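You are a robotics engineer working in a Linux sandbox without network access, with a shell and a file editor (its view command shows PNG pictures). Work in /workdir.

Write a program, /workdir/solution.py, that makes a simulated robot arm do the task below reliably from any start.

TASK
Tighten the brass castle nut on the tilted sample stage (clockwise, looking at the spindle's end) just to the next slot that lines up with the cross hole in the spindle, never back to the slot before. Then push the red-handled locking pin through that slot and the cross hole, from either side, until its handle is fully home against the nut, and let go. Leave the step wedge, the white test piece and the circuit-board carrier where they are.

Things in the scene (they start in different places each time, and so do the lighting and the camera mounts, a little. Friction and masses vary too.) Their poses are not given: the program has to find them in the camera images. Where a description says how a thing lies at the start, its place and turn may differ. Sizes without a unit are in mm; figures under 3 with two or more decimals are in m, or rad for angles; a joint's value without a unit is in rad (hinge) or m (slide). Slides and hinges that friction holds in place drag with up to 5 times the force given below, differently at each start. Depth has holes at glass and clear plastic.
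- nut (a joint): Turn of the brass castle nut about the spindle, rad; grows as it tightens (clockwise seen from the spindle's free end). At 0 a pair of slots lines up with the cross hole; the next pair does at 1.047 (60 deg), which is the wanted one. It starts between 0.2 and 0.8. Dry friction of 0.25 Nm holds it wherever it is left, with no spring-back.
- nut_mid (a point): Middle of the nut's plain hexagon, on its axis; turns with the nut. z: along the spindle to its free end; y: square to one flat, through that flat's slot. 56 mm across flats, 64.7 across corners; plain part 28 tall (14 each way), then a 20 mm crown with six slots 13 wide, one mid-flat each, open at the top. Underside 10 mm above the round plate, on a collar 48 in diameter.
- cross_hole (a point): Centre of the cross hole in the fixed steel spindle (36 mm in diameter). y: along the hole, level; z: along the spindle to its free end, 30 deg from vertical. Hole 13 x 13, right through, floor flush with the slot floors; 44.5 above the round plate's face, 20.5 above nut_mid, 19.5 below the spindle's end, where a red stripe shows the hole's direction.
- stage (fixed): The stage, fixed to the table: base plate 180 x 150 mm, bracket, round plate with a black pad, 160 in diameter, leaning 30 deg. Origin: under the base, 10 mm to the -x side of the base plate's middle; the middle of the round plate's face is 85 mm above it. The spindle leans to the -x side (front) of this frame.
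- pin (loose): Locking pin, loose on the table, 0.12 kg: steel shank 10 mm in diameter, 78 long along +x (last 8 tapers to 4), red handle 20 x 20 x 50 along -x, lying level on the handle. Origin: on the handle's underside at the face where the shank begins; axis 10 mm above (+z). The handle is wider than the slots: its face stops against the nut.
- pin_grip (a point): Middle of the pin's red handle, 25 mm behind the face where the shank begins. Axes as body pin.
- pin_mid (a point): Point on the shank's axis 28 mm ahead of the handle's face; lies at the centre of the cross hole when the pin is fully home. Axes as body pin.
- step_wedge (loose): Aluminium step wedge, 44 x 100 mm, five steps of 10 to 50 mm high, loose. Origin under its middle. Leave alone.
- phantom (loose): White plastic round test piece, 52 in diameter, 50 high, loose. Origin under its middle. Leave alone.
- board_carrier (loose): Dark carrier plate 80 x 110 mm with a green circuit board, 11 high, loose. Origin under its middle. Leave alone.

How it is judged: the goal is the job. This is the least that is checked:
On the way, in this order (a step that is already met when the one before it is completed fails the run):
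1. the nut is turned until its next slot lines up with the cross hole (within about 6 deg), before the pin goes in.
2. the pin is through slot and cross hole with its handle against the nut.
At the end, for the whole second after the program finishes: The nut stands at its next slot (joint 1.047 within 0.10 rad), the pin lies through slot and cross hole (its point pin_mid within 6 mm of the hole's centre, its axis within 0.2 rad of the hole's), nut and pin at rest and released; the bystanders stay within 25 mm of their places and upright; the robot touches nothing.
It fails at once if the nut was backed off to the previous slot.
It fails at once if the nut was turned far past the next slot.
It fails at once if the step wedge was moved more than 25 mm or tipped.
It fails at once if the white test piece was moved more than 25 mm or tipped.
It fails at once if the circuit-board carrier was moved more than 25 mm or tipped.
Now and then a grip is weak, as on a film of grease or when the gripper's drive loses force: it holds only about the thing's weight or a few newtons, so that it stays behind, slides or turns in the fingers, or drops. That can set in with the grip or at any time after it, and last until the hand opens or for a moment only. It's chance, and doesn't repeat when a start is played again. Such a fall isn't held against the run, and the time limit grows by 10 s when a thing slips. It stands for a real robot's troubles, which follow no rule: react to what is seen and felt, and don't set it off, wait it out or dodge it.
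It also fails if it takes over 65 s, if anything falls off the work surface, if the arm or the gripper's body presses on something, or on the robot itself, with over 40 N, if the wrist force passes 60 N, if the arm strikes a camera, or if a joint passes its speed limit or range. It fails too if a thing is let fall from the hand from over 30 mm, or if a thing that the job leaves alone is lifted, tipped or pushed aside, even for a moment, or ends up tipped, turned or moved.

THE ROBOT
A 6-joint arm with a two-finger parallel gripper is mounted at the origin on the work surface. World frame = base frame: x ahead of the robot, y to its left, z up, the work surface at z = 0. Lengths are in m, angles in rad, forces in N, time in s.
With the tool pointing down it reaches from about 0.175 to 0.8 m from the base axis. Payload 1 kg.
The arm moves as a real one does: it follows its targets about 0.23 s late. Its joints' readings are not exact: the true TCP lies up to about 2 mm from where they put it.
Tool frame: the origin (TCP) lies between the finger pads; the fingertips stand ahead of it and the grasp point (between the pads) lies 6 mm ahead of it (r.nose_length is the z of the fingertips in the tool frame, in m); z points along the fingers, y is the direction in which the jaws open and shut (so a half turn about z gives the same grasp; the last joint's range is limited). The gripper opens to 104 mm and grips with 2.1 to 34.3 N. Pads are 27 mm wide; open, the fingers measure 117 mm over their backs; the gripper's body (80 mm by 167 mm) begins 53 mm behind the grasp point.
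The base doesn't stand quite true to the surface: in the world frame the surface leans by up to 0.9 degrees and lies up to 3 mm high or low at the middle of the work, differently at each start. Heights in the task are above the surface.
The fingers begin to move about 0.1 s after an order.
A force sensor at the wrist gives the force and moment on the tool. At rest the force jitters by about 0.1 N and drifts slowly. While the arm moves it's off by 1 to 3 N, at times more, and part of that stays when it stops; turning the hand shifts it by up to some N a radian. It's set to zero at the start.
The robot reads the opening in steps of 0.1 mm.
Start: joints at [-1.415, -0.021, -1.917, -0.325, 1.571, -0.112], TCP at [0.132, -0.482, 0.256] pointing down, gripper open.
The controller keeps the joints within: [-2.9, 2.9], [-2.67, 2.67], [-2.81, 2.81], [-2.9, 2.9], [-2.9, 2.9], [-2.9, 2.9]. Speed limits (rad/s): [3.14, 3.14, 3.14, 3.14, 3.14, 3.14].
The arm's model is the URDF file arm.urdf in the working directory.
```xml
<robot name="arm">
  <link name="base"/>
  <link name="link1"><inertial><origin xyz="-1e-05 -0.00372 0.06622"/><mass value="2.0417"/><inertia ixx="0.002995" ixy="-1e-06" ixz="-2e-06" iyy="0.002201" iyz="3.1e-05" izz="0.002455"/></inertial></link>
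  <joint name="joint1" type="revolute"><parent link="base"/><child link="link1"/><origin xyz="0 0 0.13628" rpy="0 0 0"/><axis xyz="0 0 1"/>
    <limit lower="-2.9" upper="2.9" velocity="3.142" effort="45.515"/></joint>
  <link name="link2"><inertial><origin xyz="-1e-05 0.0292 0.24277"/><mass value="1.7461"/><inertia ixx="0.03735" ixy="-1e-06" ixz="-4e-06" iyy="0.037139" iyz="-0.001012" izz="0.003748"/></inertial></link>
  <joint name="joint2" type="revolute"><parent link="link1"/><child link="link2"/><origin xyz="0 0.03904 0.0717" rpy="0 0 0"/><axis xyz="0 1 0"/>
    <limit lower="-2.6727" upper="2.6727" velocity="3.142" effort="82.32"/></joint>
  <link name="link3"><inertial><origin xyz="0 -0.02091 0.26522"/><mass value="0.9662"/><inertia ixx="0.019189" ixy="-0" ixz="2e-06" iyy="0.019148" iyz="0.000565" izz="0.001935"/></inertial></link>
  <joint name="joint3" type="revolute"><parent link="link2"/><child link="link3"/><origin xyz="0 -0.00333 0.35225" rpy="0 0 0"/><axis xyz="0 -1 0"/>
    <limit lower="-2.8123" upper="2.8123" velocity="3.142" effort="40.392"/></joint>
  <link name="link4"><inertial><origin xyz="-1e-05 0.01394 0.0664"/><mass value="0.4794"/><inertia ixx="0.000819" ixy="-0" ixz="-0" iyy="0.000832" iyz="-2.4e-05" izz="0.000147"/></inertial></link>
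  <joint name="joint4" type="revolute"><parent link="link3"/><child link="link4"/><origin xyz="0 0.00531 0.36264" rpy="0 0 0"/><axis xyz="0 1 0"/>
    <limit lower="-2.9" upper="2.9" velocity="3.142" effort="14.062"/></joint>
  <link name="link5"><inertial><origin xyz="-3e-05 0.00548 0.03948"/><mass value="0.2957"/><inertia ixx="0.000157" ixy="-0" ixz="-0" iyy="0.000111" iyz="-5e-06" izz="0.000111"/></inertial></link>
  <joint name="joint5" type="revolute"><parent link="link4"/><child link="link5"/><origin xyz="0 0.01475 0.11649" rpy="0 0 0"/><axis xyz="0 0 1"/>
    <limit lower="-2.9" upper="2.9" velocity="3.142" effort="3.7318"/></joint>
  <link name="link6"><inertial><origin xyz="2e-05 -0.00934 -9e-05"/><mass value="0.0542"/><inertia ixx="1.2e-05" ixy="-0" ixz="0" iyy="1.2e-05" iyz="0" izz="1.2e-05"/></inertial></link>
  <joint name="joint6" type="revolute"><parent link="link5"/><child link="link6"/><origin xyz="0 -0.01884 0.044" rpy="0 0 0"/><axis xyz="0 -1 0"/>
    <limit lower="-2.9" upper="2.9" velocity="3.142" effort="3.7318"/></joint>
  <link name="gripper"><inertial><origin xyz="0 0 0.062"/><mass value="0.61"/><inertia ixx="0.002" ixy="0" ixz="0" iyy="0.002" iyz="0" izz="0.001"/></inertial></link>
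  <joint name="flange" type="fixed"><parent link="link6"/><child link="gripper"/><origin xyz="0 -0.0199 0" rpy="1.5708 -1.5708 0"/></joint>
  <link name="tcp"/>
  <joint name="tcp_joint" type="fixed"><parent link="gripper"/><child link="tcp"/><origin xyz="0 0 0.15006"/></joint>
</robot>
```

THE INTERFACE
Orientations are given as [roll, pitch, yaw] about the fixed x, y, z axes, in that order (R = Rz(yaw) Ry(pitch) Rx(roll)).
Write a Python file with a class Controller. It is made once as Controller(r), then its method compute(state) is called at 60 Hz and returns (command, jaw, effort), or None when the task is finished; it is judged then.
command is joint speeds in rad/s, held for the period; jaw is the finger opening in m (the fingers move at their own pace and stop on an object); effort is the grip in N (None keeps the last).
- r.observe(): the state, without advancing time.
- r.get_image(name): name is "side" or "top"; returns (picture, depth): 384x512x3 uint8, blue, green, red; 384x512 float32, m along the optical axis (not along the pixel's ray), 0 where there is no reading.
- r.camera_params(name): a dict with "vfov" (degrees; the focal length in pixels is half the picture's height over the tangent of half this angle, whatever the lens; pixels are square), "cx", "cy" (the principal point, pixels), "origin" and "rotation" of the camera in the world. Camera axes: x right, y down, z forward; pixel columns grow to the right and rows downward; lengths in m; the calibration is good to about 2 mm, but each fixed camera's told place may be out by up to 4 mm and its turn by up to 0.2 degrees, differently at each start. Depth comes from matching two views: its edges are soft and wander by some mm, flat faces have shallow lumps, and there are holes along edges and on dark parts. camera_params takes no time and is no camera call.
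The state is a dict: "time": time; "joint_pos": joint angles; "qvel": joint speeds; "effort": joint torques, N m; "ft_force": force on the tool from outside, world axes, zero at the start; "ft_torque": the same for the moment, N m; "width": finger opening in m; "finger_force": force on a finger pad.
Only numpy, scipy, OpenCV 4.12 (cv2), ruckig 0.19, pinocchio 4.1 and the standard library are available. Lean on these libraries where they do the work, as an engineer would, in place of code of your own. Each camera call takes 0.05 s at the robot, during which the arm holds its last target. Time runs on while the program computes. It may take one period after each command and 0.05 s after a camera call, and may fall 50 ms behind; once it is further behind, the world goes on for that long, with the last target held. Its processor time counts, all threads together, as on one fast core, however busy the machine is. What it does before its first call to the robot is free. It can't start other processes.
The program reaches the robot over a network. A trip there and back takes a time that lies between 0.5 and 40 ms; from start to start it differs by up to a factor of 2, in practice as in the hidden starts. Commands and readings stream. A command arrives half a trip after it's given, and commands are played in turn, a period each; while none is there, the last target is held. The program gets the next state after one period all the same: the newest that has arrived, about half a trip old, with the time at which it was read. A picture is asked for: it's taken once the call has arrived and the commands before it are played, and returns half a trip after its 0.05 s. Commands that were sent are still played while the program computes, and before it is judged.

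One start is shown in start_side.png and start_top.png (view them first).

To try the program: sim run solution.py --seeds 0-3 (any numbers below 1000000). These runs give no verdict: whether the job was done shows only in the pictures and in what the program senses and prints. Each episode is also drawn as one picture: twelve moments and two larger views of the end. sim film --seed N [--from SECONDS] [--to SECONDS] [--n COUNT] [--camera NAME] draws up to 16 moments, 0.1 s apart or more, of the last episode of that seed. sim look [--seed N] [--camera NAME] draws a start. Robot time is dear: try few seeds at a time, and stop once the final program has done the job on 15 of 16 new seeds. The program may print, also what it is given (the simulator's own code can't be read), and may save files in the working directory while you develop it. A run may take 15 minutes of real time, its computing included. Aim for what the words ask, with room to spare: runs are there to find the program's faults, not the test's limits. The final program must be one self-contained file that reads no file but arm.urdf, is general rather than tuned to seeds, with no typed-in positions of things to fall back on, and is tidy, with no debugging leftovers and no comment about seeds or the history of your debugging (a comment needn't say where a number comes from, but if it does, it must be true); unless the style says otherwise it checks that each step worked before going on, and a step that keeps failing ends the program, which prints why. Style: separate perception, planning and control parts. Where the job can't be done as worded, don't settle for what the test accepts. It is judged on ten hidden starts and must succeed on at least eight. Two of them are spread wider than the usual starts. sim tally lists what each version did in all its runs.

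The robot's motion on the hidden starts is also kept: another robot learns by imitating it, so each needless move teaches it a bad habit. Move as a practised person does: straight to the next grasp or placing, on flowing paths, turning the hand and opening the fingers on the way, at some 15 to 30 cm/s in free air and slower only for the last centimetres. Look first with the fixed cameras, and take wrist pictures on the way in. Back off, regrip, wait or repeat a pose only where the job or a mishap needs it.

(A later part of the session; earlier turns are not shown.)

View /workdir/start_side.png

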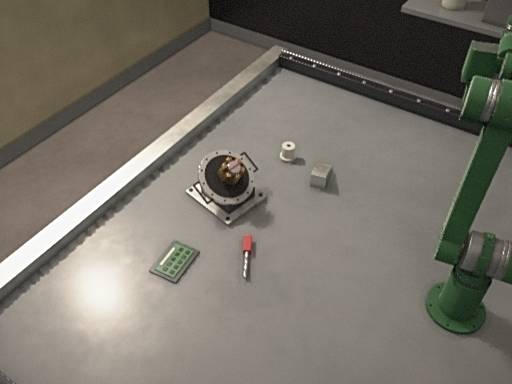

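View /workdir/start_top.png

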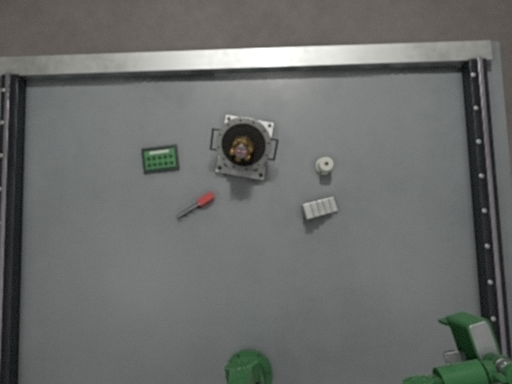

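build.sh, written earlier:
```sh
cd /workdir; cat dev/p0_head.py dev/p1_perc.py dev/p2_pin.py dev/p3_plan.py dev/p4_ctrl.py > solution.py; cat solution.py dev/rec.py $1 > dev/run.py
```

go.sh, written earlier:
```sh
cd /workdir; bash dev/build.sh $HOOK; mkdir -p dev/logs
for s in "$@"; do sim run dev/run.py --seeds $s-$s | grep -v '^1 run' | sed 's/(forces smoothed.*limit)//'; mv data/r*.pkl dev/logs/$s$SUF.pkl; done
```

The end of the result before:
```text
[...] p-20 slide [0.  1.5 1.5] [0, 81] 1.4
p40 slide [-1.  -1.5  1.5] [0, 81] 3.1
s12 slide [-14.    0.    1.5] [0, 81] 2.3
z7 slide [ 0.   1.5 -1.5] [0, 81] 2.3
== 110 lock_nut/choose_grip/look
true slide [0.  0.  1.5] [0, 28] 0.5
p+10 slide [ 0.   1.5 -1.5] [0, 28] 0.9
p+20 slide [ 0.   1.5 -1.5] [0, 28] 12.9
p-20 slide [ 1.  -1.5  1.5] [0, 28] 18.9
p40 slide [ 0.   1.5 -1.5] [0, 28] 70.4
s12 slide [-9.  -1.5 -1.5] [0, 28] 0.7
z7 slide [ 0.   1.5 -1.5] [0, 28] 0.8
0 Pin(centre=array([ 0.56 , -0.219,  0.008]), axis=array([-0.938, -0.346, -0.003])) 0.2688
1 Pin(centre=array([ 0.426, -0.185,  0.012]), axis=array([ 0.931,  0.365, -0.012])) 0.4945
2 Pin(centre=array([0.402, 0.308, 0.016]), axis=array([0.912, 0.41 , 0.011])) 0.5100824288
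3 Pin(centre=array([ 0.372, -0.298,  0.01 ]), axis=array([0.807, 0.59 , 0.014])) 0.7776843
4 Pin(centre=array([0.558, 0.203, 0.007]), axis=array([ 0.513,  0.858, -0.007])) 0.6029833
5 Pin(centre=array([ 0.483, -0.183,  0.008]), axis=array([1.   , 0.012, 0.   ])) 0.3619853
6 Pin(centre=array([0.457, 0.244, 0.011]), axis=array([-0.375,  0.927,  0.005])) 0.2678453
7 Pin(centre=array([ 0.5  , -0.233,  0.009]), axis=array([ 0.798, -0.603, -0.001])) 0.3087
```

```bash
cd /workdir; cat > dev/t8.py <<'E'
import pickle,sys,time
sys.path[:0]=['.','dev'];import solution as S;from solution import *
np.set_printoptions(precision=2,suppress=True,linewidth=220,floatmode='fixed')
def prof(v,pin,back):
    P=pin.centre+pin.axis*(TIP_AHEAD-back)[:,None,None]+unit(np.cross(EZ,pin.axis))*np.arange(-.012,.0121,.0015)[:,None]
    l=np.log(np.maximum(v.sample(v.grey,P),0)+10);return (l[:,6:-6]-np.maximum(l[:,:-12],l[:,12:])).max(1)
for s in sys.argv[1:]:
    D=pickle.load(open('dev/logs/%s.pkl'%s,'rb'));I=D['im'];T=np.array([l['st']['time'] for l in D['log']])
    for x in I[2:]:
        n,tag,pose,f,c,st,t,g=x
        if n!='top' or not(tag.endswith('carry_pin/look') or 'release' in tag):continue
        C=Camera.__new__(Camera);C.__dict__=c;v=View(C,*f);v0=View(C,*I[0][3])
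        st=Stage(**st);pose=D['log'][min(np.searchsorted(T,t)+1,len(T)-1)]['pose']
        pin=Grip(**g['grip']).pin(pose) if 'carry' in tag else pin_in_line(st,np.sign((pose[:3]-st.centre)@st.plate[:,1]),HOME_DISTANCE)
        b=np.arange(-.008,.03,.002);print(s,tag[-14:],prof(v,pin,b));print('   empty        ',prof(v0,pin,b))
E
python3 dev/t8.py 0 2 3 4 6 110
```

```text
0 carry_pin/look [ 0.11 -0.07  0.04  0.16  0.45  0.77  0.91  1.05  0.77  0.30 -0.13 -0.30 -0.28 -0.28 -0.30 -0.33 -0.29 -0.14  0.04]
   empty         [-0.08 -0.02 -0.01  0.02  0.02 -0.00 -0.04 -0.12 -0.13 -0.46 -0.53 -0.23 -0.10 -0.08 -0.03 -0.08 -0.08 -0.06 -0.04]
0 lease_pin/look [-0.37 -0.65 -0.67 -0.24  0.43  0.80  0.94  1.01  1.05  1.13  1.10  1.16  1.27  1.20  0.88  0.56  0.38  0.27  0.07]
   empty         [-0.35 -0.66 -0.65 -0.30 -0.21 -0.18 -0.27 -0.20 -0.19 -0.31 -0.30 -0.45  0.09  0.43  0.76  0.78  0.68  0.61  0.70]
2 carry_pin/look [-0.16  0.06  0.16 -0.01  0.61  0.97  0.91  1.25  1.20  1.23  0.63  0.33  0.19  0.06  0.04  0.05 -0.07  0.02  0.06]
   empty         [ 0.01 -0.16 -0.09 -0.02  0.07  0.08  0.01 -0.03 -0.03 -0.07 -0.15 -0.25 -0.27 -0.06  0.03  0.05 -0.01 -0.11 -0.08]
2 lease_pin/look [-0.03 -0.12 -0.30 -0.48  0.21  1.15  1.33  1.17  1.23  1.06  1.32  1.42  1.24  0.90  0.56  0.15 -0.13 -0.10 -0.19]
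   empty         [-0.14 -0.08 -0.14 -0.46 -0.58 -0.45 -0.16  0.37  0.19  0.29  0.26  0.72  0.40  0.32  0.39  0.42  0.44  0.41  0.44]
3 carry_pin/look [-0.09  0.31  1.06  1.53  1.64  1.82  1.37  1.01  0.75  0.58  0.49  0.41  0.36  0.30  0.29  0.27  0.27  0.32  0.39]
   empty         [-0.27 -0.05 -0.04 -0.03 -0.08 -0.20 -0.19 -0.17 -0.32 -0.31 -0.14 -0.06  0.03  0.01 -0.02 -0.02 -0.02 -0.05 -0.11]
3 lease_pin/look [-0.32 -0.10  0.08  0.22  0.63  0.94  1.14  1.26  1.15  1.05  1.02  1.05  0.99  0.84  0.52  0.13 -0.18 -0.39 -0.48]
   empty         [-0.35 -0.13 -0.04  0.11  0.05  0.06  0.04 -0.05  0.07  0.06  0.03  0.02 -0.10 -0.14  0.05  0.21  0.26  0.23  0.15]
4 carry_pin/look [ 0.06 -0.01  0.03  0.18  0.47  0.72  0.79  0.95  1.10  1.05  1.09  0.95  0.33 -0.16 -0.30 -0.21 -0.22 -0.34 -0.49]
   empty         [ 0.02  0.06  0.07  0.03  0.03  0.01  0.02 -0.00  0.02  0.09 -0.07 -0.18 -0.57 -0.45 -0.21 -0.08 -0.05  0.01  0.00]
6 carry_pin/look [ 0.06  0.08  0.09  0.18  0.25  0.34  0.45  0.52  0.55  0.61  0.67  0.47  0.13 -0.10 -0.14 -0.11 -0.06 -0.07 -0.09]
   empty         [ 0.02  0.05  0.04  0.02  0.03  0.01 -0.01 -0.02 -0.03 -0.03 -0.05 -0.29 -0.43 -0.19 -0.05 -0.00 -0.02 -0.07 -0.10]
```

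```bash
cd /workdir; python3 - <<'E'
import sys;sys.path.insert(0,'dev');from ed import *
P2.sub("def find_pin(",'''def tip_is_missing(top, pin):
    """Whether the black pad is seen bare where this pin's tip should lie over it."""
    along = TIP_AHEAD - np.linspace(0.003, 0.011, 5)
    offsets = np.linspace(-0.012, 0.012, 17)
    points = pin.centre + pin.axis * along[:, None, None] + unit(np.cross(EZ, pin.axis)) * offsets[:, None]
    level = np.log(np.maximum(top.sample(top.grey, points), 0) + 10)
    ridge = (level[:, 6:-6] - np.maximum(level[:, :-12], level[:, 12:])).max(axis=1).mean()
    if globals().get("VERBOSE"): print("ridge", round(ridge, 2), top.hidden(points).mean().round(2))
    return ridge < 0.22 and top.hidden(points).mean() < 0.3


def find_pin(''')
P4.sub('''    def look(self):
        return [View(camera, *self.robot.get_image(name)) for name, camera in self.cameras.items()]
''','''    def view(self, name):
        return View(self.cameras[name], *self.robot.get_image(name))

    def look(self):
        return [self.view(name) for name in self.cameras]
''')
P4.cut("            self.pin, slide = grip.pin","            self.held = None",'''            self.pin = grip.pin(arm.pose)
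            slide = handle_slide(self.look(), self.stage, self.pin, hand_corners(arm.pose, arm.width), leeway=0.7)
''')
P4.cut("    def slide_in_hand","    def carry_pin","")
P4.cut("        views = self.look()\n        yield\n","        if angle is not None",'''        top = self.view("top")
        yield
        if tip_is_missing(top, grip.pin(arm.pose)):
            raise Mishap("the pin has moved in the fingers")
        angle = find_nut_angle([top], self.stage)
        if globals().get("VERBOSE"): print("nut seen", angle and np.degrees(wrap(angle, SLOT_PITCH)).round(1))
''')
P4.cut("    def insert_pin","    def push_pin",'''    def insert_pin(self, grip, side):
        """Push the pin right through. If it will not go, draw it back and try once more."""
        arm = self.arm
        through = pin_in_line(self.stage, side, HOME_DISTANCE)
        home, inward = grip.pose(through, self.stage.up), through.axis
        arm.tare()
        for _ in range(2):
            stalled = yield from self.push_pin(home, inward)
            left = (home - arm.pose)[:3] @ inward
            if globals().get("VERBOSE"): print("pushed", stalled, ((arm.pose-home)[:3] @ self.stage.plate * 1e3).round(1), arm.force.round(1))
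            yield from arm.ease_off()
            if stalled and abs(left) < 0.005:
                return
            if left < 0.030 and not tip_is_missing(self.view("top"), replace(through, centre=through.centre - inward * 0.006)):
                return
            yield from arm.move(moved(arm.target, inward * (left + HOME_DISTANCE - STAND_OFF)), 0.1, within=0.002)
            if self.pin_lost() or tip_is_missing(self.view("top"), grip.pin(arm.pose)):
                raise Mishap("the pin has moved in the fingers")
            if stalled and left > SHANK_LENGTH - 0.016:
                # A tip that stops at the nut's flat is too low; one that gets to the spindle, too high.
                rise = 0.004 if left > SHANK_LENGTH - 0.005 else -0.004
                yield from arm.move(moved(arm.target, self.stage.plate[:, 2] * rise), within=0.001)
        raise Mishap("the pin does not go in")

''')
P4.sub("(push > 1.5 and left > 0.010)","(left > 0.010 and push > 1.5 + np.linalg.norm(arm.force + inward * push))")
P4.sub('''        yield from arm.ease_off()
        self.held = None''','''        self.held = None''')
P4.cut("        slide = handle_slide(self.look(), self.stage, pin_in_line","        if slide is None:",'''        top, home = self.view("top"), pin_in_line(self.stage, side, HOME_DISTANCE)
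        slide = handle_slide([top], self.stage, home, hand_corners(arm.pose, arm.width))
''')
P3.sub("NUT_FLATS / 2 + 0.015","NUT_FLATS / 2 + 0.013")
E
sed -i "s/for f in s.frames()\[::-1\]\[2:-3\]/for f in s.frames()[::-1][2:-2] if f.f_code.co_name not in('view','look')/" dev/rec.py
cat > dev/ims.py <<'E'
import pickle,sys,os
sys.path[:0]=['.','dev'];from solution import *
cols=[]
for s in sys.argv[1:]:
    D=pickle.load(open('dev/logs/%s.pkl'%s,'rb'));I=D['im']
    for n,tag,pose,f,c,st,t,g in I[2:2+int(os.environ.get('N',12))]:
        C=Camera.__new__(Camera);C.__dict__=c;st=Stage(**st);h=st.on_spindle(HOLE_HEIGHT);k=2 if 'seek' in tag else 4
        p=(pose[:3]*.65+h*.35) if 'carry' in tag or 'insert' in tag else h if 'release' in tag else (pose[:3]+h)*[.5,.5,0.1] if k==2 else pose[:3]
        u,v=C.project(p);im=cv2.warpAffine(f[0],np.array([[k,0,180-k*u],[0,k,180-k*v]]),(360,360),flags=cv2.INTER_CUBIC)
        cv2.putText(im,'%s %.1f %s'%(s,t,tag[-30:]),(3,14),0,.45,(0,255,255));cols.append(im)
while len(cols)%5:cols.append(cols[0]*0)
cv2.imwrite('pics/a.png',np.vstack([np.hstack(cols[i:i+5]) for i in range(0,len(cols),5)]))
E
cat >> dev/rec.py <<'E'
_keep=Job.keep_trying
Job.keep_trying=lambda s,n,st,t:_keep(s,n,st,min(t,3))
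E
bash dev/go.sh 4 110 1
```

```text
seed 4: ran (15.09 s, 0.1 s of it while the program computed)
  peaks : {'wrist_N': 11.7, 'joint_speed': 0.49}
  printed:
    ridge 1.15 0.0
    nut seen -0.8
    pushed True [-0.8 -0.2  1.2] [-7.6 -5.6  3.3]
    slide [-2.   1.5 -1.5] [167] 4.9
seed 4 drawn, picture: /workdir/pics/film_19_4.png
seed 110: ran (17.14 s, 0.1 s of it while the program computed)
  peaks : {'wrist_N': 10.57, 'joint_speed': 0.56}
  printed:
    slide [ 0.  -1.5  1.5] [0, 36] 1.0
    ridge 0.99 0.0
    nut seen -0.6
    pushed True [-0.  -4.7  1.2] [ 1.7 -9.2 -1.3]
    slide [-1.   1.5  1.5] [178] 6.1
seed 110 drawn, picture: /workdir/pics/film_20_110.png
seed 1: ran (15.22 s, 0.08 s of it while the program computed)
  peaks : {'wrist_N': 14.44, 'joint_speed': 0.45}
  printed:
    ridge 1.12 0.0
    nut seen -0.3
    pushed True [-0.1 -1.9  1.3] [ 3.3 -7.1 -1.4]
    slide [-1.   1.5  1.5] [215] 3.3
seed 1 drawn, picture: /workdir/pics/film_21_1.png
```

```bash
cd /workdir; python3 - <<'E'
import sys;sys.path.insert(0,'dev');from ed import *
P4.sub("stalled and abs(left) < 0.005","stalled and -0.005 < left < 0.008")
P4.sub("at_home = left < 0.005","at_home = left < 0.008")
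E
cat > dev/faults.py <<'E'
Job.keep_trying=_keep
_cmd=Arm.command;S_={'n':{},'last':'','k':0}
def HOOK(c,st):
    tag=c.tag();S_['k']=S_['k']+1 if tag==S_['last'] else 0
    if tag!=S_['last']:S_['n'][tag]=S_['n'].get(tag,0)+1
    S_['last']=tag;S_['c']=c
def command(a):
    v,j,e=_cmd(a);tag=S_['last'];k=S_['k']
    for f in FAULTS:
        if f.get('on') and f['kind']=='weak':
            if j>0.01:f['on']=0
            else:e=2.1
        if f.get('on') and f['kind']=='drop':
            f['on']-=1;j=.03
        if not f.get('done') and f['kind'] in('weak','drop','shift') and tag.endswith(f['tag']) and k==f['k']:
            f['done']=1;f['on']=14;print('FAULT',f,S_['c'].t)
            if f['kind']=='shift':f['on']=0;S_['sh']=[S_['c'].job.stage.plate@f['d']/10,10]
            break
    if S_.get('sh',[0,0])[1]>0:a.target=moved(a.target,S_['sh'][0]);S_['sh'][1]-=1
    return v,j,e
Arm.command=command
_take=Job.take_pin
def take(s,grip,pin):
    for f in FAULTS:
        if f['kind']=='droop' and not f.get('done'):
            f['done']=1;print('FAULT',f);g=yield from _take(s,table_grip(0,np.radians(f['a']),grip.way),pin)
            s.rest_place=grip.pose(pin,s.stage.up),pin;s.held=grip;return grip
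    return (yield from _take(s,grip,pin))
Job.take_pin=take
E
ft(){ (echo "FAULTS=$2"; cat dev/faults.py) > dev/hk.py; HOOK=dev/hk.py SUF=f bash dev/go.sh $1; }
ft 5 "[dict(kind='weak',tag='turn_nut',k=15),dict(kind='drop',tag='push_pin',k=3)]"
ft 7 "[dict(kind='droop',a=35),dict(kind='shift',tag='push_pin',k=0,d=[0,0,-.007])]"
python3 dev/ims.py 5f 7f;python3 dev/show.py 7f 0 70 pics/b.png
```

View /workdir/pics/a.png

View /workdir/pics/b.png

```text
seed 5: ran (25.25 s, 0.1 s of it while the program computed)
  peaks : {'wrist_N': 9.9, 'joint_speed': 0.62}
  printed:
    FAULT {'kind': 'weak', 'tag': 'turn_nut', 'k': 15, 'done': 1, 'on': 14} 3.9917
    turning the nut: the nut pried the fingers apart
    ridge 1.65 0.0
    nut seen 0.8
    FAULT {'kind': 'drop', 'tag': 'push_pin', 'k': 3, 'done': 1, 'on': 14} 11.45
    pushed False [  1.  -89.7   0.4] [0.  0.2 2.4]
    fitting the pin: the pin has moved in the fingers
    slide [-4.  -1.5  1.5] [53, 85] 1.1
    ridge 1.23 0.0
    nut seen 1.2
    pushed True [ 0.3 -0.4  0.2] [0.6 6.6 1.1]
    slide [-2.  0.  0.] [157] 4.0
seed 5 drawn, picture: /workdir/pics/film_22_5.png
seed 7: ran (31.57 s, 0.1 s of it while the program computed)
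  peaks : {'wrist_N': 17.42, 'joint_speed': 0.58}
  printed:
    FAULT {'kind': 'droop', 'a': 35, 'done': 1}
    ridge 0.02 0.0
    fitting the pin: the pin has moved in the fingers
    ridge 1.55 0.0
    nut seen -1.7
    FAULT {'kind': 'shift', 'tag': 'push_pin', 'k': 0, 'd': [0, 0, -0.007], 'done': 1, 'on': 14} 23.8583
    pushed True [  1.7 -75.5  -7.4] [ -3.5 -16.8   1. ]
    ridge 1.42 0.0
    pushed True [ 1.5  1.7 -1.2] [-6.8 -6.4  4.6]
    slide [-1.   0.  -1.5] [226] 3.6
seed 7 drawn, picture: /workdir/pics/film_23_7.png
0.00 survey | 0.02 tighten_nut/follow | 3.86 tighten_nut/close | 4.17 tighten_nut/turn_nut | 5.71 tighten_nut/open | 5.86 lock_nut/take/take_pin/follow | 8.61 lock_nut/take/take_pin/close | 8.89 lock_nut/carry_pin/follow | 11.56 lock_nut/carry_pin | 11.63 lock_nut/put_pin_back/follow | 13.83 lock_nut/put_pin_back/move/follow | 16.20 lock_nut/put_pin_back/open | 16.35 lock_nut/seek_pin/rest | 16.52 lock_nut/seek_pin/follow | 18.37 lock_nut/seek_pin/rest | 18.65 lock_nut/take/take_pin/follow | 20.87 lock_nut/take/take_pin/close | 21.15 lock_nut/carry_pin/follow | 23.77 lock_nut/carry_pin | 23.84 lock_nut/insert_pin/push_pin | 25.23 lock_nut/insert_pin/ease_off | 25.36 lock_nut/insert_pin/move/follow | 26.62 lock_nut/insert_pin/push_pin | 28.98 lock_nut/insert_pin/ease_off | 29.12 lock_nut/release_pin/open | 29.27 lock_nut/release_pin/move/follow | 30.20  | 
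shift [ 1.4 -1.4  0.4] cpu [(np.float64(0.0), 0.142), (np.float64(18.6), 0.032)]
```

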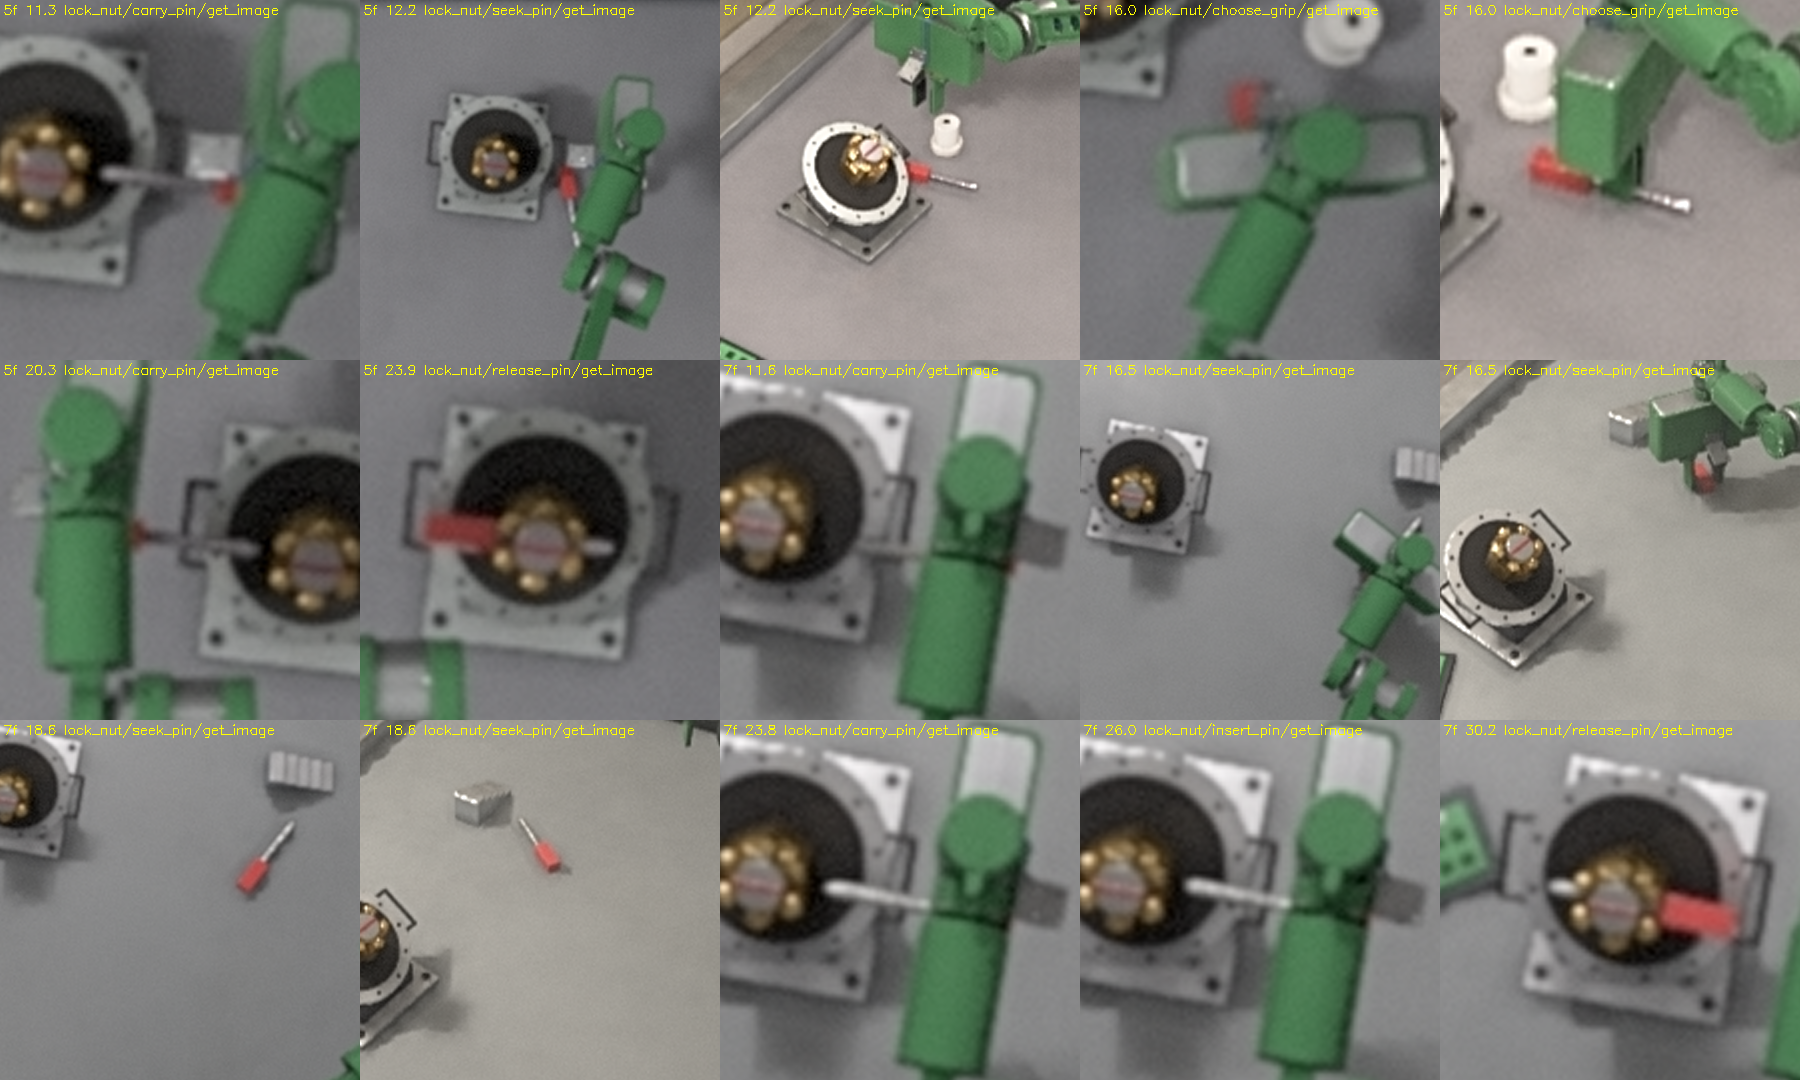

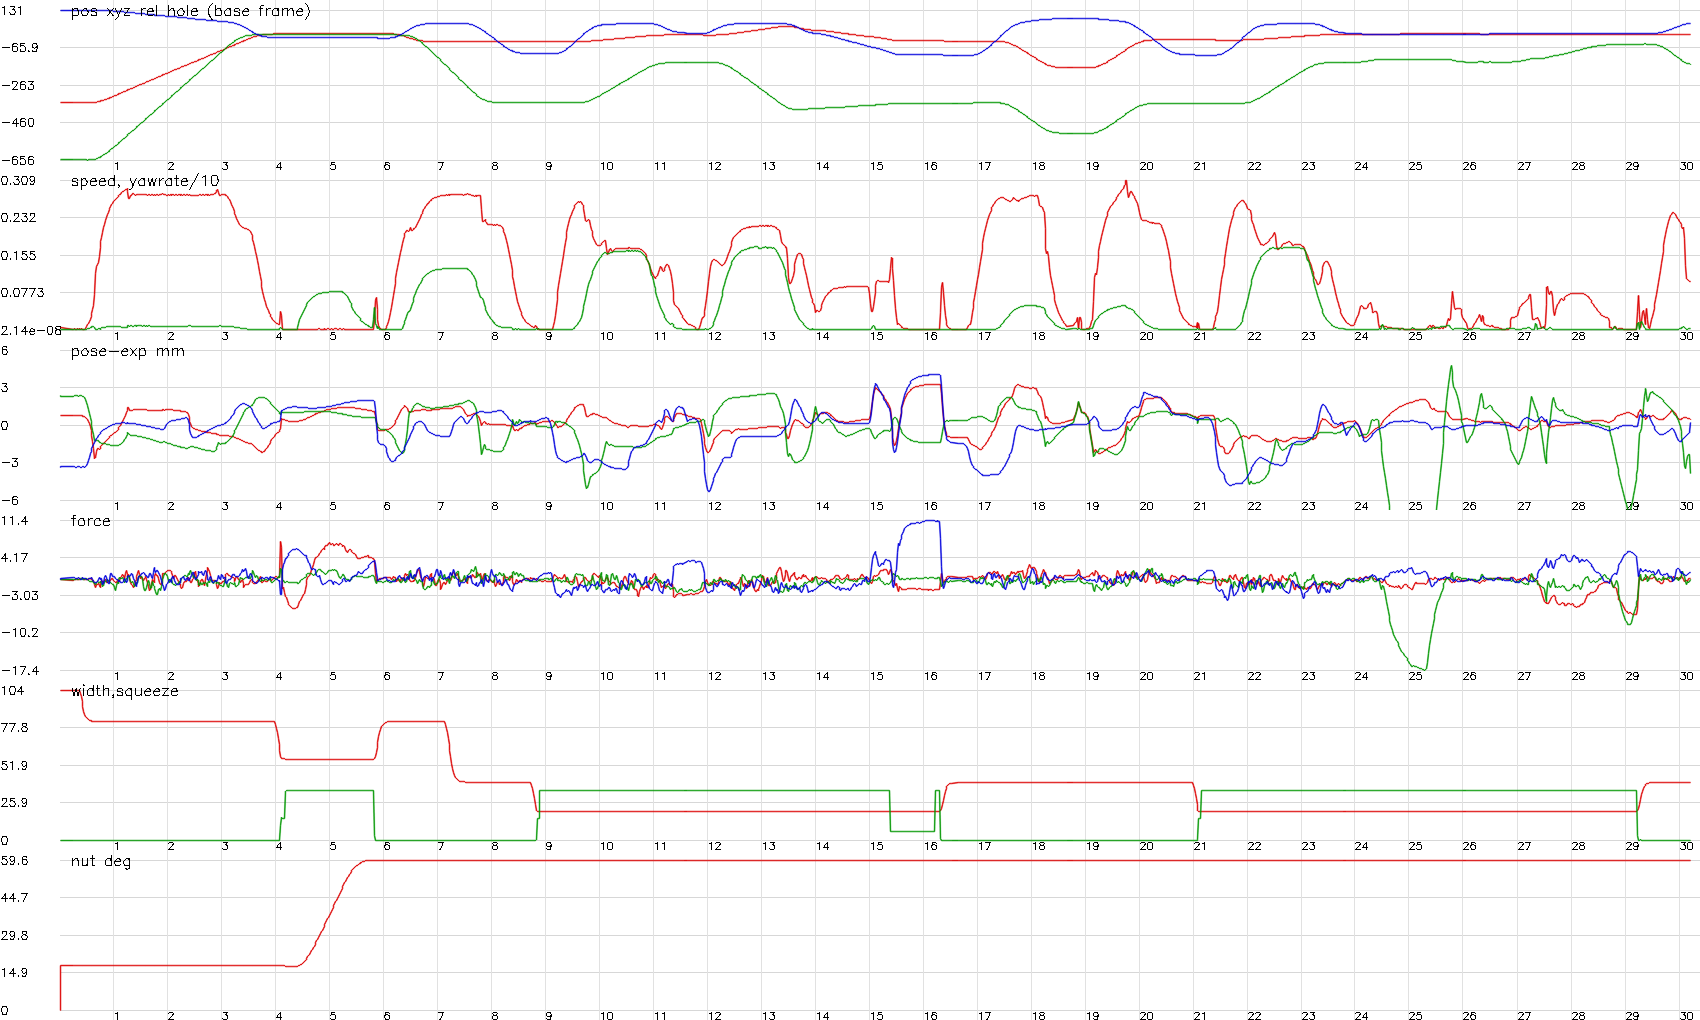

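```bash
cd /workdir; python3 - <<'E'
import sys;sys.path.insert(0,'dev');from ed import *
P1.sub("(np.abs(points[:, 1]) < 0.50)","(np.abs(points[:, 1]) < 0.56)")
P2.cut("    def shows_whole","def handle_slide",'''    def seen(self, corners):
        """The share of the handle's outline that shows red."""
        return np.mean(self.share[depth_inside(self.camera, corners, self.pixels) > 0.5] > 0.4)


''')
P2.sub('''    """How clearly the view has the same thin rod all along the place of the shank."""''','''    """How clearly the view has the same thin rod all along the place of the shank.
    A hidden place scores between a bare one and a rod."""''')
P2.sub("        return 0.0\n","        return 0.2\n")
P2.sub('''def find_pin(views, stage):
    """The pose of the pin, or None if the cameras have no good sight of it."""''','''def find_pin(views, stage, least_seen=0.5):
    """The pose of the pin, or None if no camera sees the given share of its handle."""''')
P2.cut("    if not any(patch.shows_whole","def stage_points",'''    if max(patch.seen(handle_corners(pin, stage.up)) for patch in patches) < least_seen:
        return None
    if side_entered(stage, pin):
        return pin_in_line(stage, side_entered(stage, pin), abs((pin.centre - stage.centre) @ stage.plate[:, 1]))
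    axes = [turn(stage.up, angle) @ pin.axis for angle in np.radians([-4, -2, 0, 2, 4])]
    ahead, behind = (max(sum(shank_score(view, Pin(pin.centre, way * axis)) for view in views)
                         for axis in axes) for way in (1, -1))
    if globals().get("VERBOSE"): print("pin", (pin.centre*1e3).round(), pin.axis.round(2), np.round([ahead, behind], 2), [round(float(patch.seen(handle_corners(pin, stage.up))),2) for patch in patches])
    if abs(ahead - behind) < 0.08:
        return None
    return pin if ahead > behind else Pin(pin.centre, -pin.axis)


''')
P3.cut("def pin_in_line","def nut_grip","")
P1.sub("def in_work_area",'''def pin_in_line(stage, side, distance):
    """The pin on the cross hole's line, its handle's middle this far out on the given side."""
    outward = stage.plate[:, 1] * side
    return Pin(stage.on_spindle(HOLE_HEIGHT) + outward * distance, -outward)


def side_entered(stage, pin):
    """The side from which the pin sits in the cross hole, or 0 if it does not."""
    across, out, over = (pin.centre - stage.on_spindle(HOLE_HEIGHT)) @ stage.plate
    return int(np.sign(out)) if np.hypot(across, over) < 0.018 and abs(out) < TIP_AHEAD + 0.01 else 0


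def in_work_area''')
P4.cut("    def side_entered","    def seek_pin","")
P4.sub("self.side_entered(self.pin)","side_entered(self.stage, self.pin)")
P4.cut("            out = abs(","        else:","            grip = yield from self.take_pin(table_grip(0.0, 0.0, way), self.pin)\n")
P4.cut("        arm.jaw = PIN_OPENING\n        for swing","    def choose_grip",'''        for swing, least_seen in ((0.0, 0.9), (0.4, 0.8), (0.4, 0.5), (-1.2, 0.5)):
            if swing:
                goal = arm.target.copy()
                goal[:3] = turn(EZ, -swing) @ goal[:3]
                goal[:2] *= min(1.0, 0.5 / np.linalg.norm(goal[:2]))
                goal[2:] = TRAVEL_HEIGHT + 0.02, 0.0, 0.0, goal[5] - swing
                yield from arm.follow(self.planner.route(arm.target, goal, arm.jaw, leave=self.way_out()), within=0.02)
            yield from arm.rest()
            self.pin = find_pin(self.look(), self.stage, least_seen)
            if self.pin:
                return
        raise JobFailed("the pin is not to be seen")

''')
# nut grip: either half turn
P3.cut("def nut_grip","def nut_slack",'''def nut_grip(stage, angle, way):
    """Pose with the jaws on the pair of flats that faces most nearly up and down the slope,
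    so that they feel where the spindle is across the hole. `way` picks one of the two half turns."""
    spindle = stage.plate[:, 2]
    forward = turn(spindle, SLOT_PITCH / 2 - angle) @ stage.plate[:, 1] * way
    return hand_pose(stage.on_spindle(NUT_GRIP_HEIGHT), spindle, forward)


''')
P3.sub("    def insertion_grip",'''    def nut_way(self, start, angle):
        """The nearer of the two grips on the nut that keeps the joints in range for the whole turn."""
        for way in sorted((1, -1), key=lambda way: move_time(start, nut_grip(self.stage, angle, way))):
            first, last = (nut_grip(self.stage, a, way) for a in (angle, SLOT_PITCH + 0.1))
            if abs(last[5] - first[5]) < np.pi and all(self.kinematics.reach(pose) is not None for pose in (first, last)):
                return way
        raise JobFailed("the nut is out of reach")

    def insertion_grip''')
P4.cut("        pose = nut_grip(self.stage, self.nut_angle)","        arm.jaw = NUT_OPENING","        way = self.planner.nut_way(arm.target, self.nut_angle)\n        pose = nut_grip(self.stage, self.nut_angle, way)\n")
P4.sub("yield from self.turn_nut()","yield from self.turn_nut(nut_grip(self.stage, SLOT_PITCH, way)[5])")
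P4.sub("def turn_nut(self):","def turn_nut(self, lined_up):")
P4.sub("        lined_up = nut_grip(self.stage, SLOT_PITCH)[5]\n","")
P4.sub("self.stop_turning()","self.stop_turning(nut_yaw)")
P4.sub("def stop_turning(self):","def stop_turning(self, yaw):")
P4.sub("        start, yaw = arm.target, nut_grip(self.stage, self.nut_angle)[5]\n","        start = arm.target\n")
P4.sub("NUT_OPENING, None, self.way_out(), spindle)","NUT_OPENING, leave=self.way_out(), arrive=spindle)")
# finger opening along the route
P3.sub("def route(self, start, goal, opening, grip=None, leave=EZ, arrive=EZ):","def route(self, start, goal, opening, grip=None, leave=EZ, arrive=EZ, first_opening=0.0):")
P3.sub('''widely as hand and held pin have room for."""''','''widely as hand and held pin have room for. The fingers may start out wider."""''')
P3.sub('''            return all(self.hand_room(pose, opening) > hand and
                       (grip is None or self.pin_room(grip.pin(pose)) > pin) for pose in poses)
''','''            early = np.linspace(0, 1, len(poses)) < NARROWING_SHARE + 0.1
            openings = np.maximum(opening, early * first_opening)
            return all(self.hand_room(pose, width) > hand and (grip is None or self.pin_room(grip.pin(pose)) > pin)
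                       for pose, width in zip(poses, openings))
''')
P3.sub("        hand = min(0.012, *(self.hand_room(pose, opening) - 0.003 for pose in (start, goal)))","        hand = min(0.015, self.hand_room(start, max(opening, first_opening)), self.hand_room(goal, opening)) - 0.003")
P3.sub("        pin = grip and min(0.012, *(self.pin_room(grip.pin(pose)) - 0.003 for pose in (start, goal)))","        pin = grip and min(0.015, self.pin_room(grip.pin(start)), self.pin_room(grip.pin(goal))) - 0.003")
P3.sub("PIN_OPENING = 0.040\n","PIN_OPENING = 0.040\nNARROWING_SHARE = 0.45\n")
P4.sub("share > 0.45","share > NARROWING_SHARE")
P4.sub("grip.pose(pin, up), max(arm.jaw, PIN_OPENING), None, self.way_out())","grip.pose(pin, up), PIN_OPENING, leave=self.way_out(), first_opening=arm.jaw)")
P4.sub("0.09, watch=slacken_at_table)\n","0.09, watch=slacken_at_table, within=0.008)\n                    yield from arm.ease_off()\n")
P4.sub("HOME_TOLERANCE = 0.003","HOME_TOLERANCE = 0.004")
P4.sub('''        if slide is None:
            raise Mishap("the pin is not in the hole")
        if slide < -HOME''','''        if slide is None and tip_is_missing(top, home):
            raise Mishap("the pin is not in the hole")
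        if slide is not None and slide < -HOME''')
E
bash dev/build.sh; cat > dev/mc2.py <<'E'
import sys,time
sys.path[:0]=['.'];import solution as S;from solution import *
np.set_printoptions(precision=2,suppress=True,linewidth=200)
K=Kinematics();rng=np.random.default_rng(1);n=0;worst=np.zeros(6);wv=np.zeros(6);bad=0;rooms=[]
while n<300:
    st=Stage(np.r_[rng.uniform(.42,.71),rng.uniform(-.2,.2),.085],np.eye(3),rng.uniform(-.6,.6))
    a=rng.uniform(-4,4);p=Pin(np.r_[rng.uniform(.3,.66),rng.choice([-1,1])*rng.uniform(.12,.4),.01],np.r_[np.cos(a),np.sin(a),0])
    P=Planner(K,st,np.zeros((0,3)))
    if np.linalg.norm((p.centre-st.centre)[:2])<.13 or P.pin_room(p)<.015:continue
    n+=1;an=rng.uniform(.2,.8);s0=K.pose(START_JOINTS);info=(st.centre,round(st.yaw,2),p.centre,round(a,2))
    try:w=P.nut_way(s0,an)
    except JobFailed as e:print(e,*info);continue
    g0,g1=nut_grip(st,an,w),nut_grip(st,SLOT_PITCH,w);c=P.insertion_grip(g1,p)
    paths=[P.route(s0,g0,NUT_OPENING,arrive=st.plate[:,2]),lay_path(g0,[Leg(g1,turn_speed=.8)])]
    if c:
        pk=c[0].pose(p,EZ);rd,hm=(c[0].pose(pin_in_line(st,c[1],d),EZ) for d in(STAND_OFF,HOME_DISTANCE))
        paths+=[P.route(g1,pk,PIN_OPENING,leave=st.plate[:,2],first_opening=NUT_OPENING),P.route(pk,rd,.02,c[0]),lay_path(rd,[Leg(hm,.05)]),lay_path(hm,[Leg(moved(hm,st.plate[:,1]*c[1]*.11+EZ*.06))])]
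    elif not P.clearing_move(g1,p):print('no grip',*info)
    q=START_JOINTS;Q=[];path=np.vstack(paths)
    for x in path:q=K.joints(x,q);Q.append(q)
    Q=np.array(Q);V=abs(np.diff(Q,axis=0)).max(0)*60
    wr=min(np.linalg.norm(P.obstacles-K.wrist_points(q)[:,None],axis=2).min() for q in Q[::8])-WRIST_RADIUS
    base=min(np.hypot(*K.wrist_points(q)[4,:2]) for q in Q[::8])
    if (abs(Q).max(0)>JOINT_RANGE-.03).any() or V.max()>2.5 or wr<.003 or base<.14:print(abs(Q).max(0),V,round(wr,3),round(base,3),*info)
    rooms.append([len(x)/60 for x in paths[:4]]+[0]*(4-len(paths[:4])))
print(np.mean(rooms,0))
E
OMP_NUM_THREADS=1 python3 dev/mc2.py
```

```text
[1.42 0.72 2.69 1.69 1.94 1.54] [0.89 1.54 1.05 1.69 0.33 1.24] 0.12 0.128 [0.43 0.07 0.09] 0.5 [ 0.62 -0.19  0.01] 2.61
[1.42 0.73 2.65 1.46 1.66 0.97] [1.08 0.97 0.84 1.27 0.61 1.77] 0.095 0.122 [0.48 0.13 0.09] -0.52 [0.36 0.23 0.01] 2.6
[1.42 0.86 2.7  1.65 1.74 2.56] [1.12 1.04 1.35 1.31 0.41 1.15] 0.028 0.104 [0.46 0.19 0.09] -0.12 [0.6  0.33 0.01] -1.64
[1.42 0.67 2.64 1.72 1.79 2.14] [0.93 1.13 0.72 1.09 0.32 1.65] 0.12 0.134 [0.5  0.14 0.09] 0.13 [ 0.53 -0.22  0.01] 2.45
[1.42 0.68 2.74 1.85 1.79 2.52] [1.03 1.77 0.68 1.9  0.41 1.42] 0.12 0.121 [ 0.43 -0.02  0.09] -0.15 [ 0.35 -0.28  0.01] -0.18
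[1.42 0.75 2.69 1.71 1.73 2.48] [1.06 1.2  0.83 1.07 0.45 1.45] 0.12 0.117 [0.47 0.1  0.09] -0.22 [ 0.5  -0.38  0.01] -1.11
[1.42 0.88 2.69 1.75 1.75 2.33] [1.02 1.22 1.1  1.13 0.42 1.27] 0.12 0.122 [0.47 0.09 0.09] -0.13 [ 0.65 -0.32  0.01] -1.7
[1.42 0.84 2.73 1.78 1.78 2.26] [1.09 1.28 0.65 1.18 0.42 1.09] 0.12 0.105 [0.45 0.13 0.09] 0.02 [0.49 0.26 0.01] -2.97
[1.42 0.9  2.74 1.65 1.71 2.68] [1.2  1.22 0.81 1.2  0.52 1.93] 0.12 0.096 [0.43 0.13 0.09] -0.32 [ 0.53 -0.23  0.01] 2.41
[1.42 0.87 2.71 1.77 1.81 2.15] [1.05 1.24 0.98 1.23 0.36 1.44] 0.12 0.105 [0.45 0.18 0.09] 0.21 [ 0.6  -0.39  0.01] -3.5
[1.42 0.68 2.75 1.81 1.86 1.78] [0.97 1.74 0.93 1.82 0.28 2.08] 0.12 0.122 [ 0.42 -0.01  0.09] 0.11 [ 0.48 -0.38  0.01] 3.1
[1.42 0.96 2.66 1.49 1.68 1.22] [1.09 0.94 1.41 1.12 0.4  0.98] 0.057 0.115 [0.49 0.18 0.09] -0.37 [0.65 0.38 0.01] -1.47
[1.42 0.69 2.62 1.69 1.86 2.02] [0.88 1.21 0.55 1.11 0.29 0.8 ] 0.12 0.135 [0.49 0.19 0.09] 0.49 [ 0.32 -0.29  0.01] 0.26
[1.42 0.75 2.67 1.72 1.79 2.2 ] [0.98 1.2  0.61 1.07 0.35 1.6 ] 0.12 0.121 [0.48 0.17 0.09] 0.14 [ 0.32 -0.36  0.01] -0.45
[1.42 0.83 2.76 1.81 1.75 2.65] [1.14 1.62 0.82 2.03 0.51 1.38] 0.12 0.103 [0.42 0.06 0.09] -0.21 [0.37 0.25 0.01] -2.18
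[1.42 0.97 2.73 1.48 1.68 1.23] [1.27 1.03 0.85 1.08 0.48 0.8 ] 0.12 0.087 [0.43 0.18 0.09] -0.42 [ 0.55 -0.34  0.01] 0.43
[1.42 0.74 2.63 1.68 1.75 2.31] [0.94 1.01 0.84 0.91 0.34 2.24] 0.12 0.137 [0.51 0.14 0.09] -0.04 [ 0.61 -0.24  0.01] -2.7
[1.42 0.7  2.64 1.71 1.88 1.77] [0.89 1.33 0.55 1.4  0.35 0.94] 0.12 0.132 [0.47 0.16 0.09] 0.51 [ 0.38 -0.22  0.01] 1.76
[1.42 0.88 2.73 1.83 1.79 2.12] [1.04 1.49 1.26 1.47 0.42 1.07] 0.103 0.116 [0.44 0.04 0.09] -0.06 [0.65 0.32 0.01] -1.28
[1.42 0.63 2.68 1.79 1.84 1.87] [0.91 1.43 0.85 1.4  0.39 1.9 ] 0.116 0.135 [0.45 0.02 0.09] 0.13 [0.49 0.29 0.01] 3.03
[1.42 0.76 2.7  1.61 1.67 1.43] [1.13 1.19 0.93 1.19 0.5  0.87] 0.12 0.114 [0.44 0.06 0.09] -0.54 [ 0.52 -0.4   0.01] 0.66
[1.42 0.83 2.69 1.6  1.78 2.67] [1.11 1.   0.68 0.98 0.42 1.67] 0.079 0.107 [0.47 0.17 0.09] -0.24 [0.46 0.35 0.01] 0.32
[1.42 0.8  2.75 1.78 1.73 2.47] [1.15 1.51 0.81 1.68 0.52 1.91] 0.113 0.105 [0.42 0.04 0.09] -0.33 [0.44 0.31 0.01] -3.96
[1.42 0.65 2.72 1.82 1.73 2.28] [1.05 1.49 0.82 1.49 0.48 1.69] 0.055 0.126 [ 0.43 -0.03  0.09] -0.34 [0.6  0.14 0.01] -0.17
[1.42 0.69 2.68 1.71 1.71 2.52] [1.04 1.25 0.72 1.51 0.46 1.27] 0.12 0.126 [0.46 0.05 0.09] -0.35 [0.41 0.35 0.01] -1.32
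[1.42 0.8  2.75 1.78 1.72 2.48] [1.15 1.59 0.72 1.59 0.53 2.43] 0.12 0.106 [0.42 0.04 0.09] -0.35 [ 0.31 -0.18  0.01] 2.42
[1.42 0.72 2.73 1.84 1.81 1.94] [0.99 1.6  1.14 1.67 0.34 1.14] 0.087 0.127 [ 0.43 -0.03  0.09] -0.07 [ 0.59 -0.26  0.01] -2.11
[1.42 0.93 2.76 1.75 1.75 2.77] [1.21 1.48 0.7  1.4  0.53 1.31] 0.12 0.091 [0.42 0.12 0.09] -0.17 [ 0.36 -0.23  0.01] -0.34
[1.42 0.81 2.7  1.61 1.7  2.72] [1.13 1.1  0.74 1.25 0.45 1.63] 0.083 0.109 [0.46 0.12 0.09] -0.37 [0.44 0.28 0.01] -0.59
[1.42 0.88 2.75 1.81 1.79 2.25] [1.12 1.51 0.66 1.36 0.45 2.12] 0.12 0.098 [0.43 0.13 0.09] 0.03 [ 0.36 -0.39  0.01] 3.35
[1.42 0.64 2.65 1.64 1.68 2.65] [1.02 1.1  0.99 1.2  0.52 1.48] 0.078 0.135 [0.47 0.04 0.09] -0.49 [ 0.58 -0.13  0.01] 1.4
[1.42 0.84 2.7  1.77 1.84 2.  ] [1.01 1.27 0.82 1.3  0.31 0.91] 0.12 0.107 [0.45 0.19 0.09] 0.37 [ 0.58 -0.18  0.01] 1.38
[1.42 0.8  2.69 1.73 1.79 2.23] [1.03 1.1  1.4  1.44 0.35 1.06] 0.022 0.112 [0.47 0.18 0.09] 0.14 [0.6  0.27 0.01] -1.63
[1.42 0.95 2.76 1.76 1.76 2.47] [1.21 1.34 1.26 1.45 0.48 1.27] 0.047 0.089 [0.42 0.14 0.09] -0.11 [0.64 0.14 0.01] -2.27
[1.42 0.55 2.72 1.83 1.79 1.93] [0.93 1.65 0.69 1.56 0.3  2.01] 0.12 0.139 [ 0.42 -0.1   0.09] -0.22 [0.38 0.18 0.01] -2.5
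[1.42 0.69 2.64 1.7  1.91 1.65] [0.87 1.51 0.55 1.74 0.44 1.08] 0.12 0.133 [0.45 0.13 0.09] 0.55 [ 0.33 -0.16  0.01] 1.87
[1.42 0.75 2.71 1.74 1.73 2.46] [1.07 1.26 0.87 1.43 0.46 1.75] 0.066 0.115 [0.45 0.08 0.09] -0.25 [0.5  0.27 0.01] 2.32
[1.42 0.96 2.71 1.33 1.66 2.39] [1.28 1.   0.74 1.03 0.46 1.98] 0.12 0.09 [0.43 0.19 0.09] -0.56 [ 0.47 -0.27  0.01] -3.59
[1.42 0.68 2.67 1.77 1.84 2.07] [0.92 1.3  0.59 1.2  0.29 1.55] 0.106 0.132 [0.47 0.1  0.09] 0.24 [0.38 0.23 0.01] 2.17
[1.42 0.6  2.71 1.75 1.89 1.65] [0.88 1.6  1.   1.8  0.37 1.11] 0.105 0.137 [ 0.43 -0.03  0.09] 0.18 [ 0.5  -0.27  0.01] -1.41
[1.42 0.8  2.65 1.72 1.83 1.98] [0.93 1.11 1.44 1.37 0.27 0.87] 0.025 0.125 [0.48 0.19 0.09] 0.37 [0.64 0.25 0.01] -1.41
[1.42 0.69 2.64 1.67 1.75 2.36] [0.96 1.09 0.62 0.94 0.38 1.69] 0.12 0.132 [0.51 0.16 0.09] -0.04 [ 0.34 -0.33  0.01] -3.61
[1.42 0.65 2.63 1.69 1.76 2.27] [0.93 1.05 0.61 0.96 0.34 1.82] 0.119 0.138 [0.51 0.13 0.09] -0.01 [0.39 0.27 0.01] -2.61
[1.42 0.8  2.74 1.83 1.83 2.01] [1.04 1.5  1.06 1.51 0.38 1.18] 0.12 0.109 [0.44 0.09 0.09] 0.15 [ 0.63 -0.23  0.01] -2.05
[1.42 0.85 2.74 1.81 1.8  2.19] [1.09 1.6  0.65 1.62 0.42 1.25] 0.12 0.102 [0.44 0.13 0.09] 0.08 [ 0.32 -0.16  0.01] -2.05
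[3.01 0.97 2.49 2.25]
```

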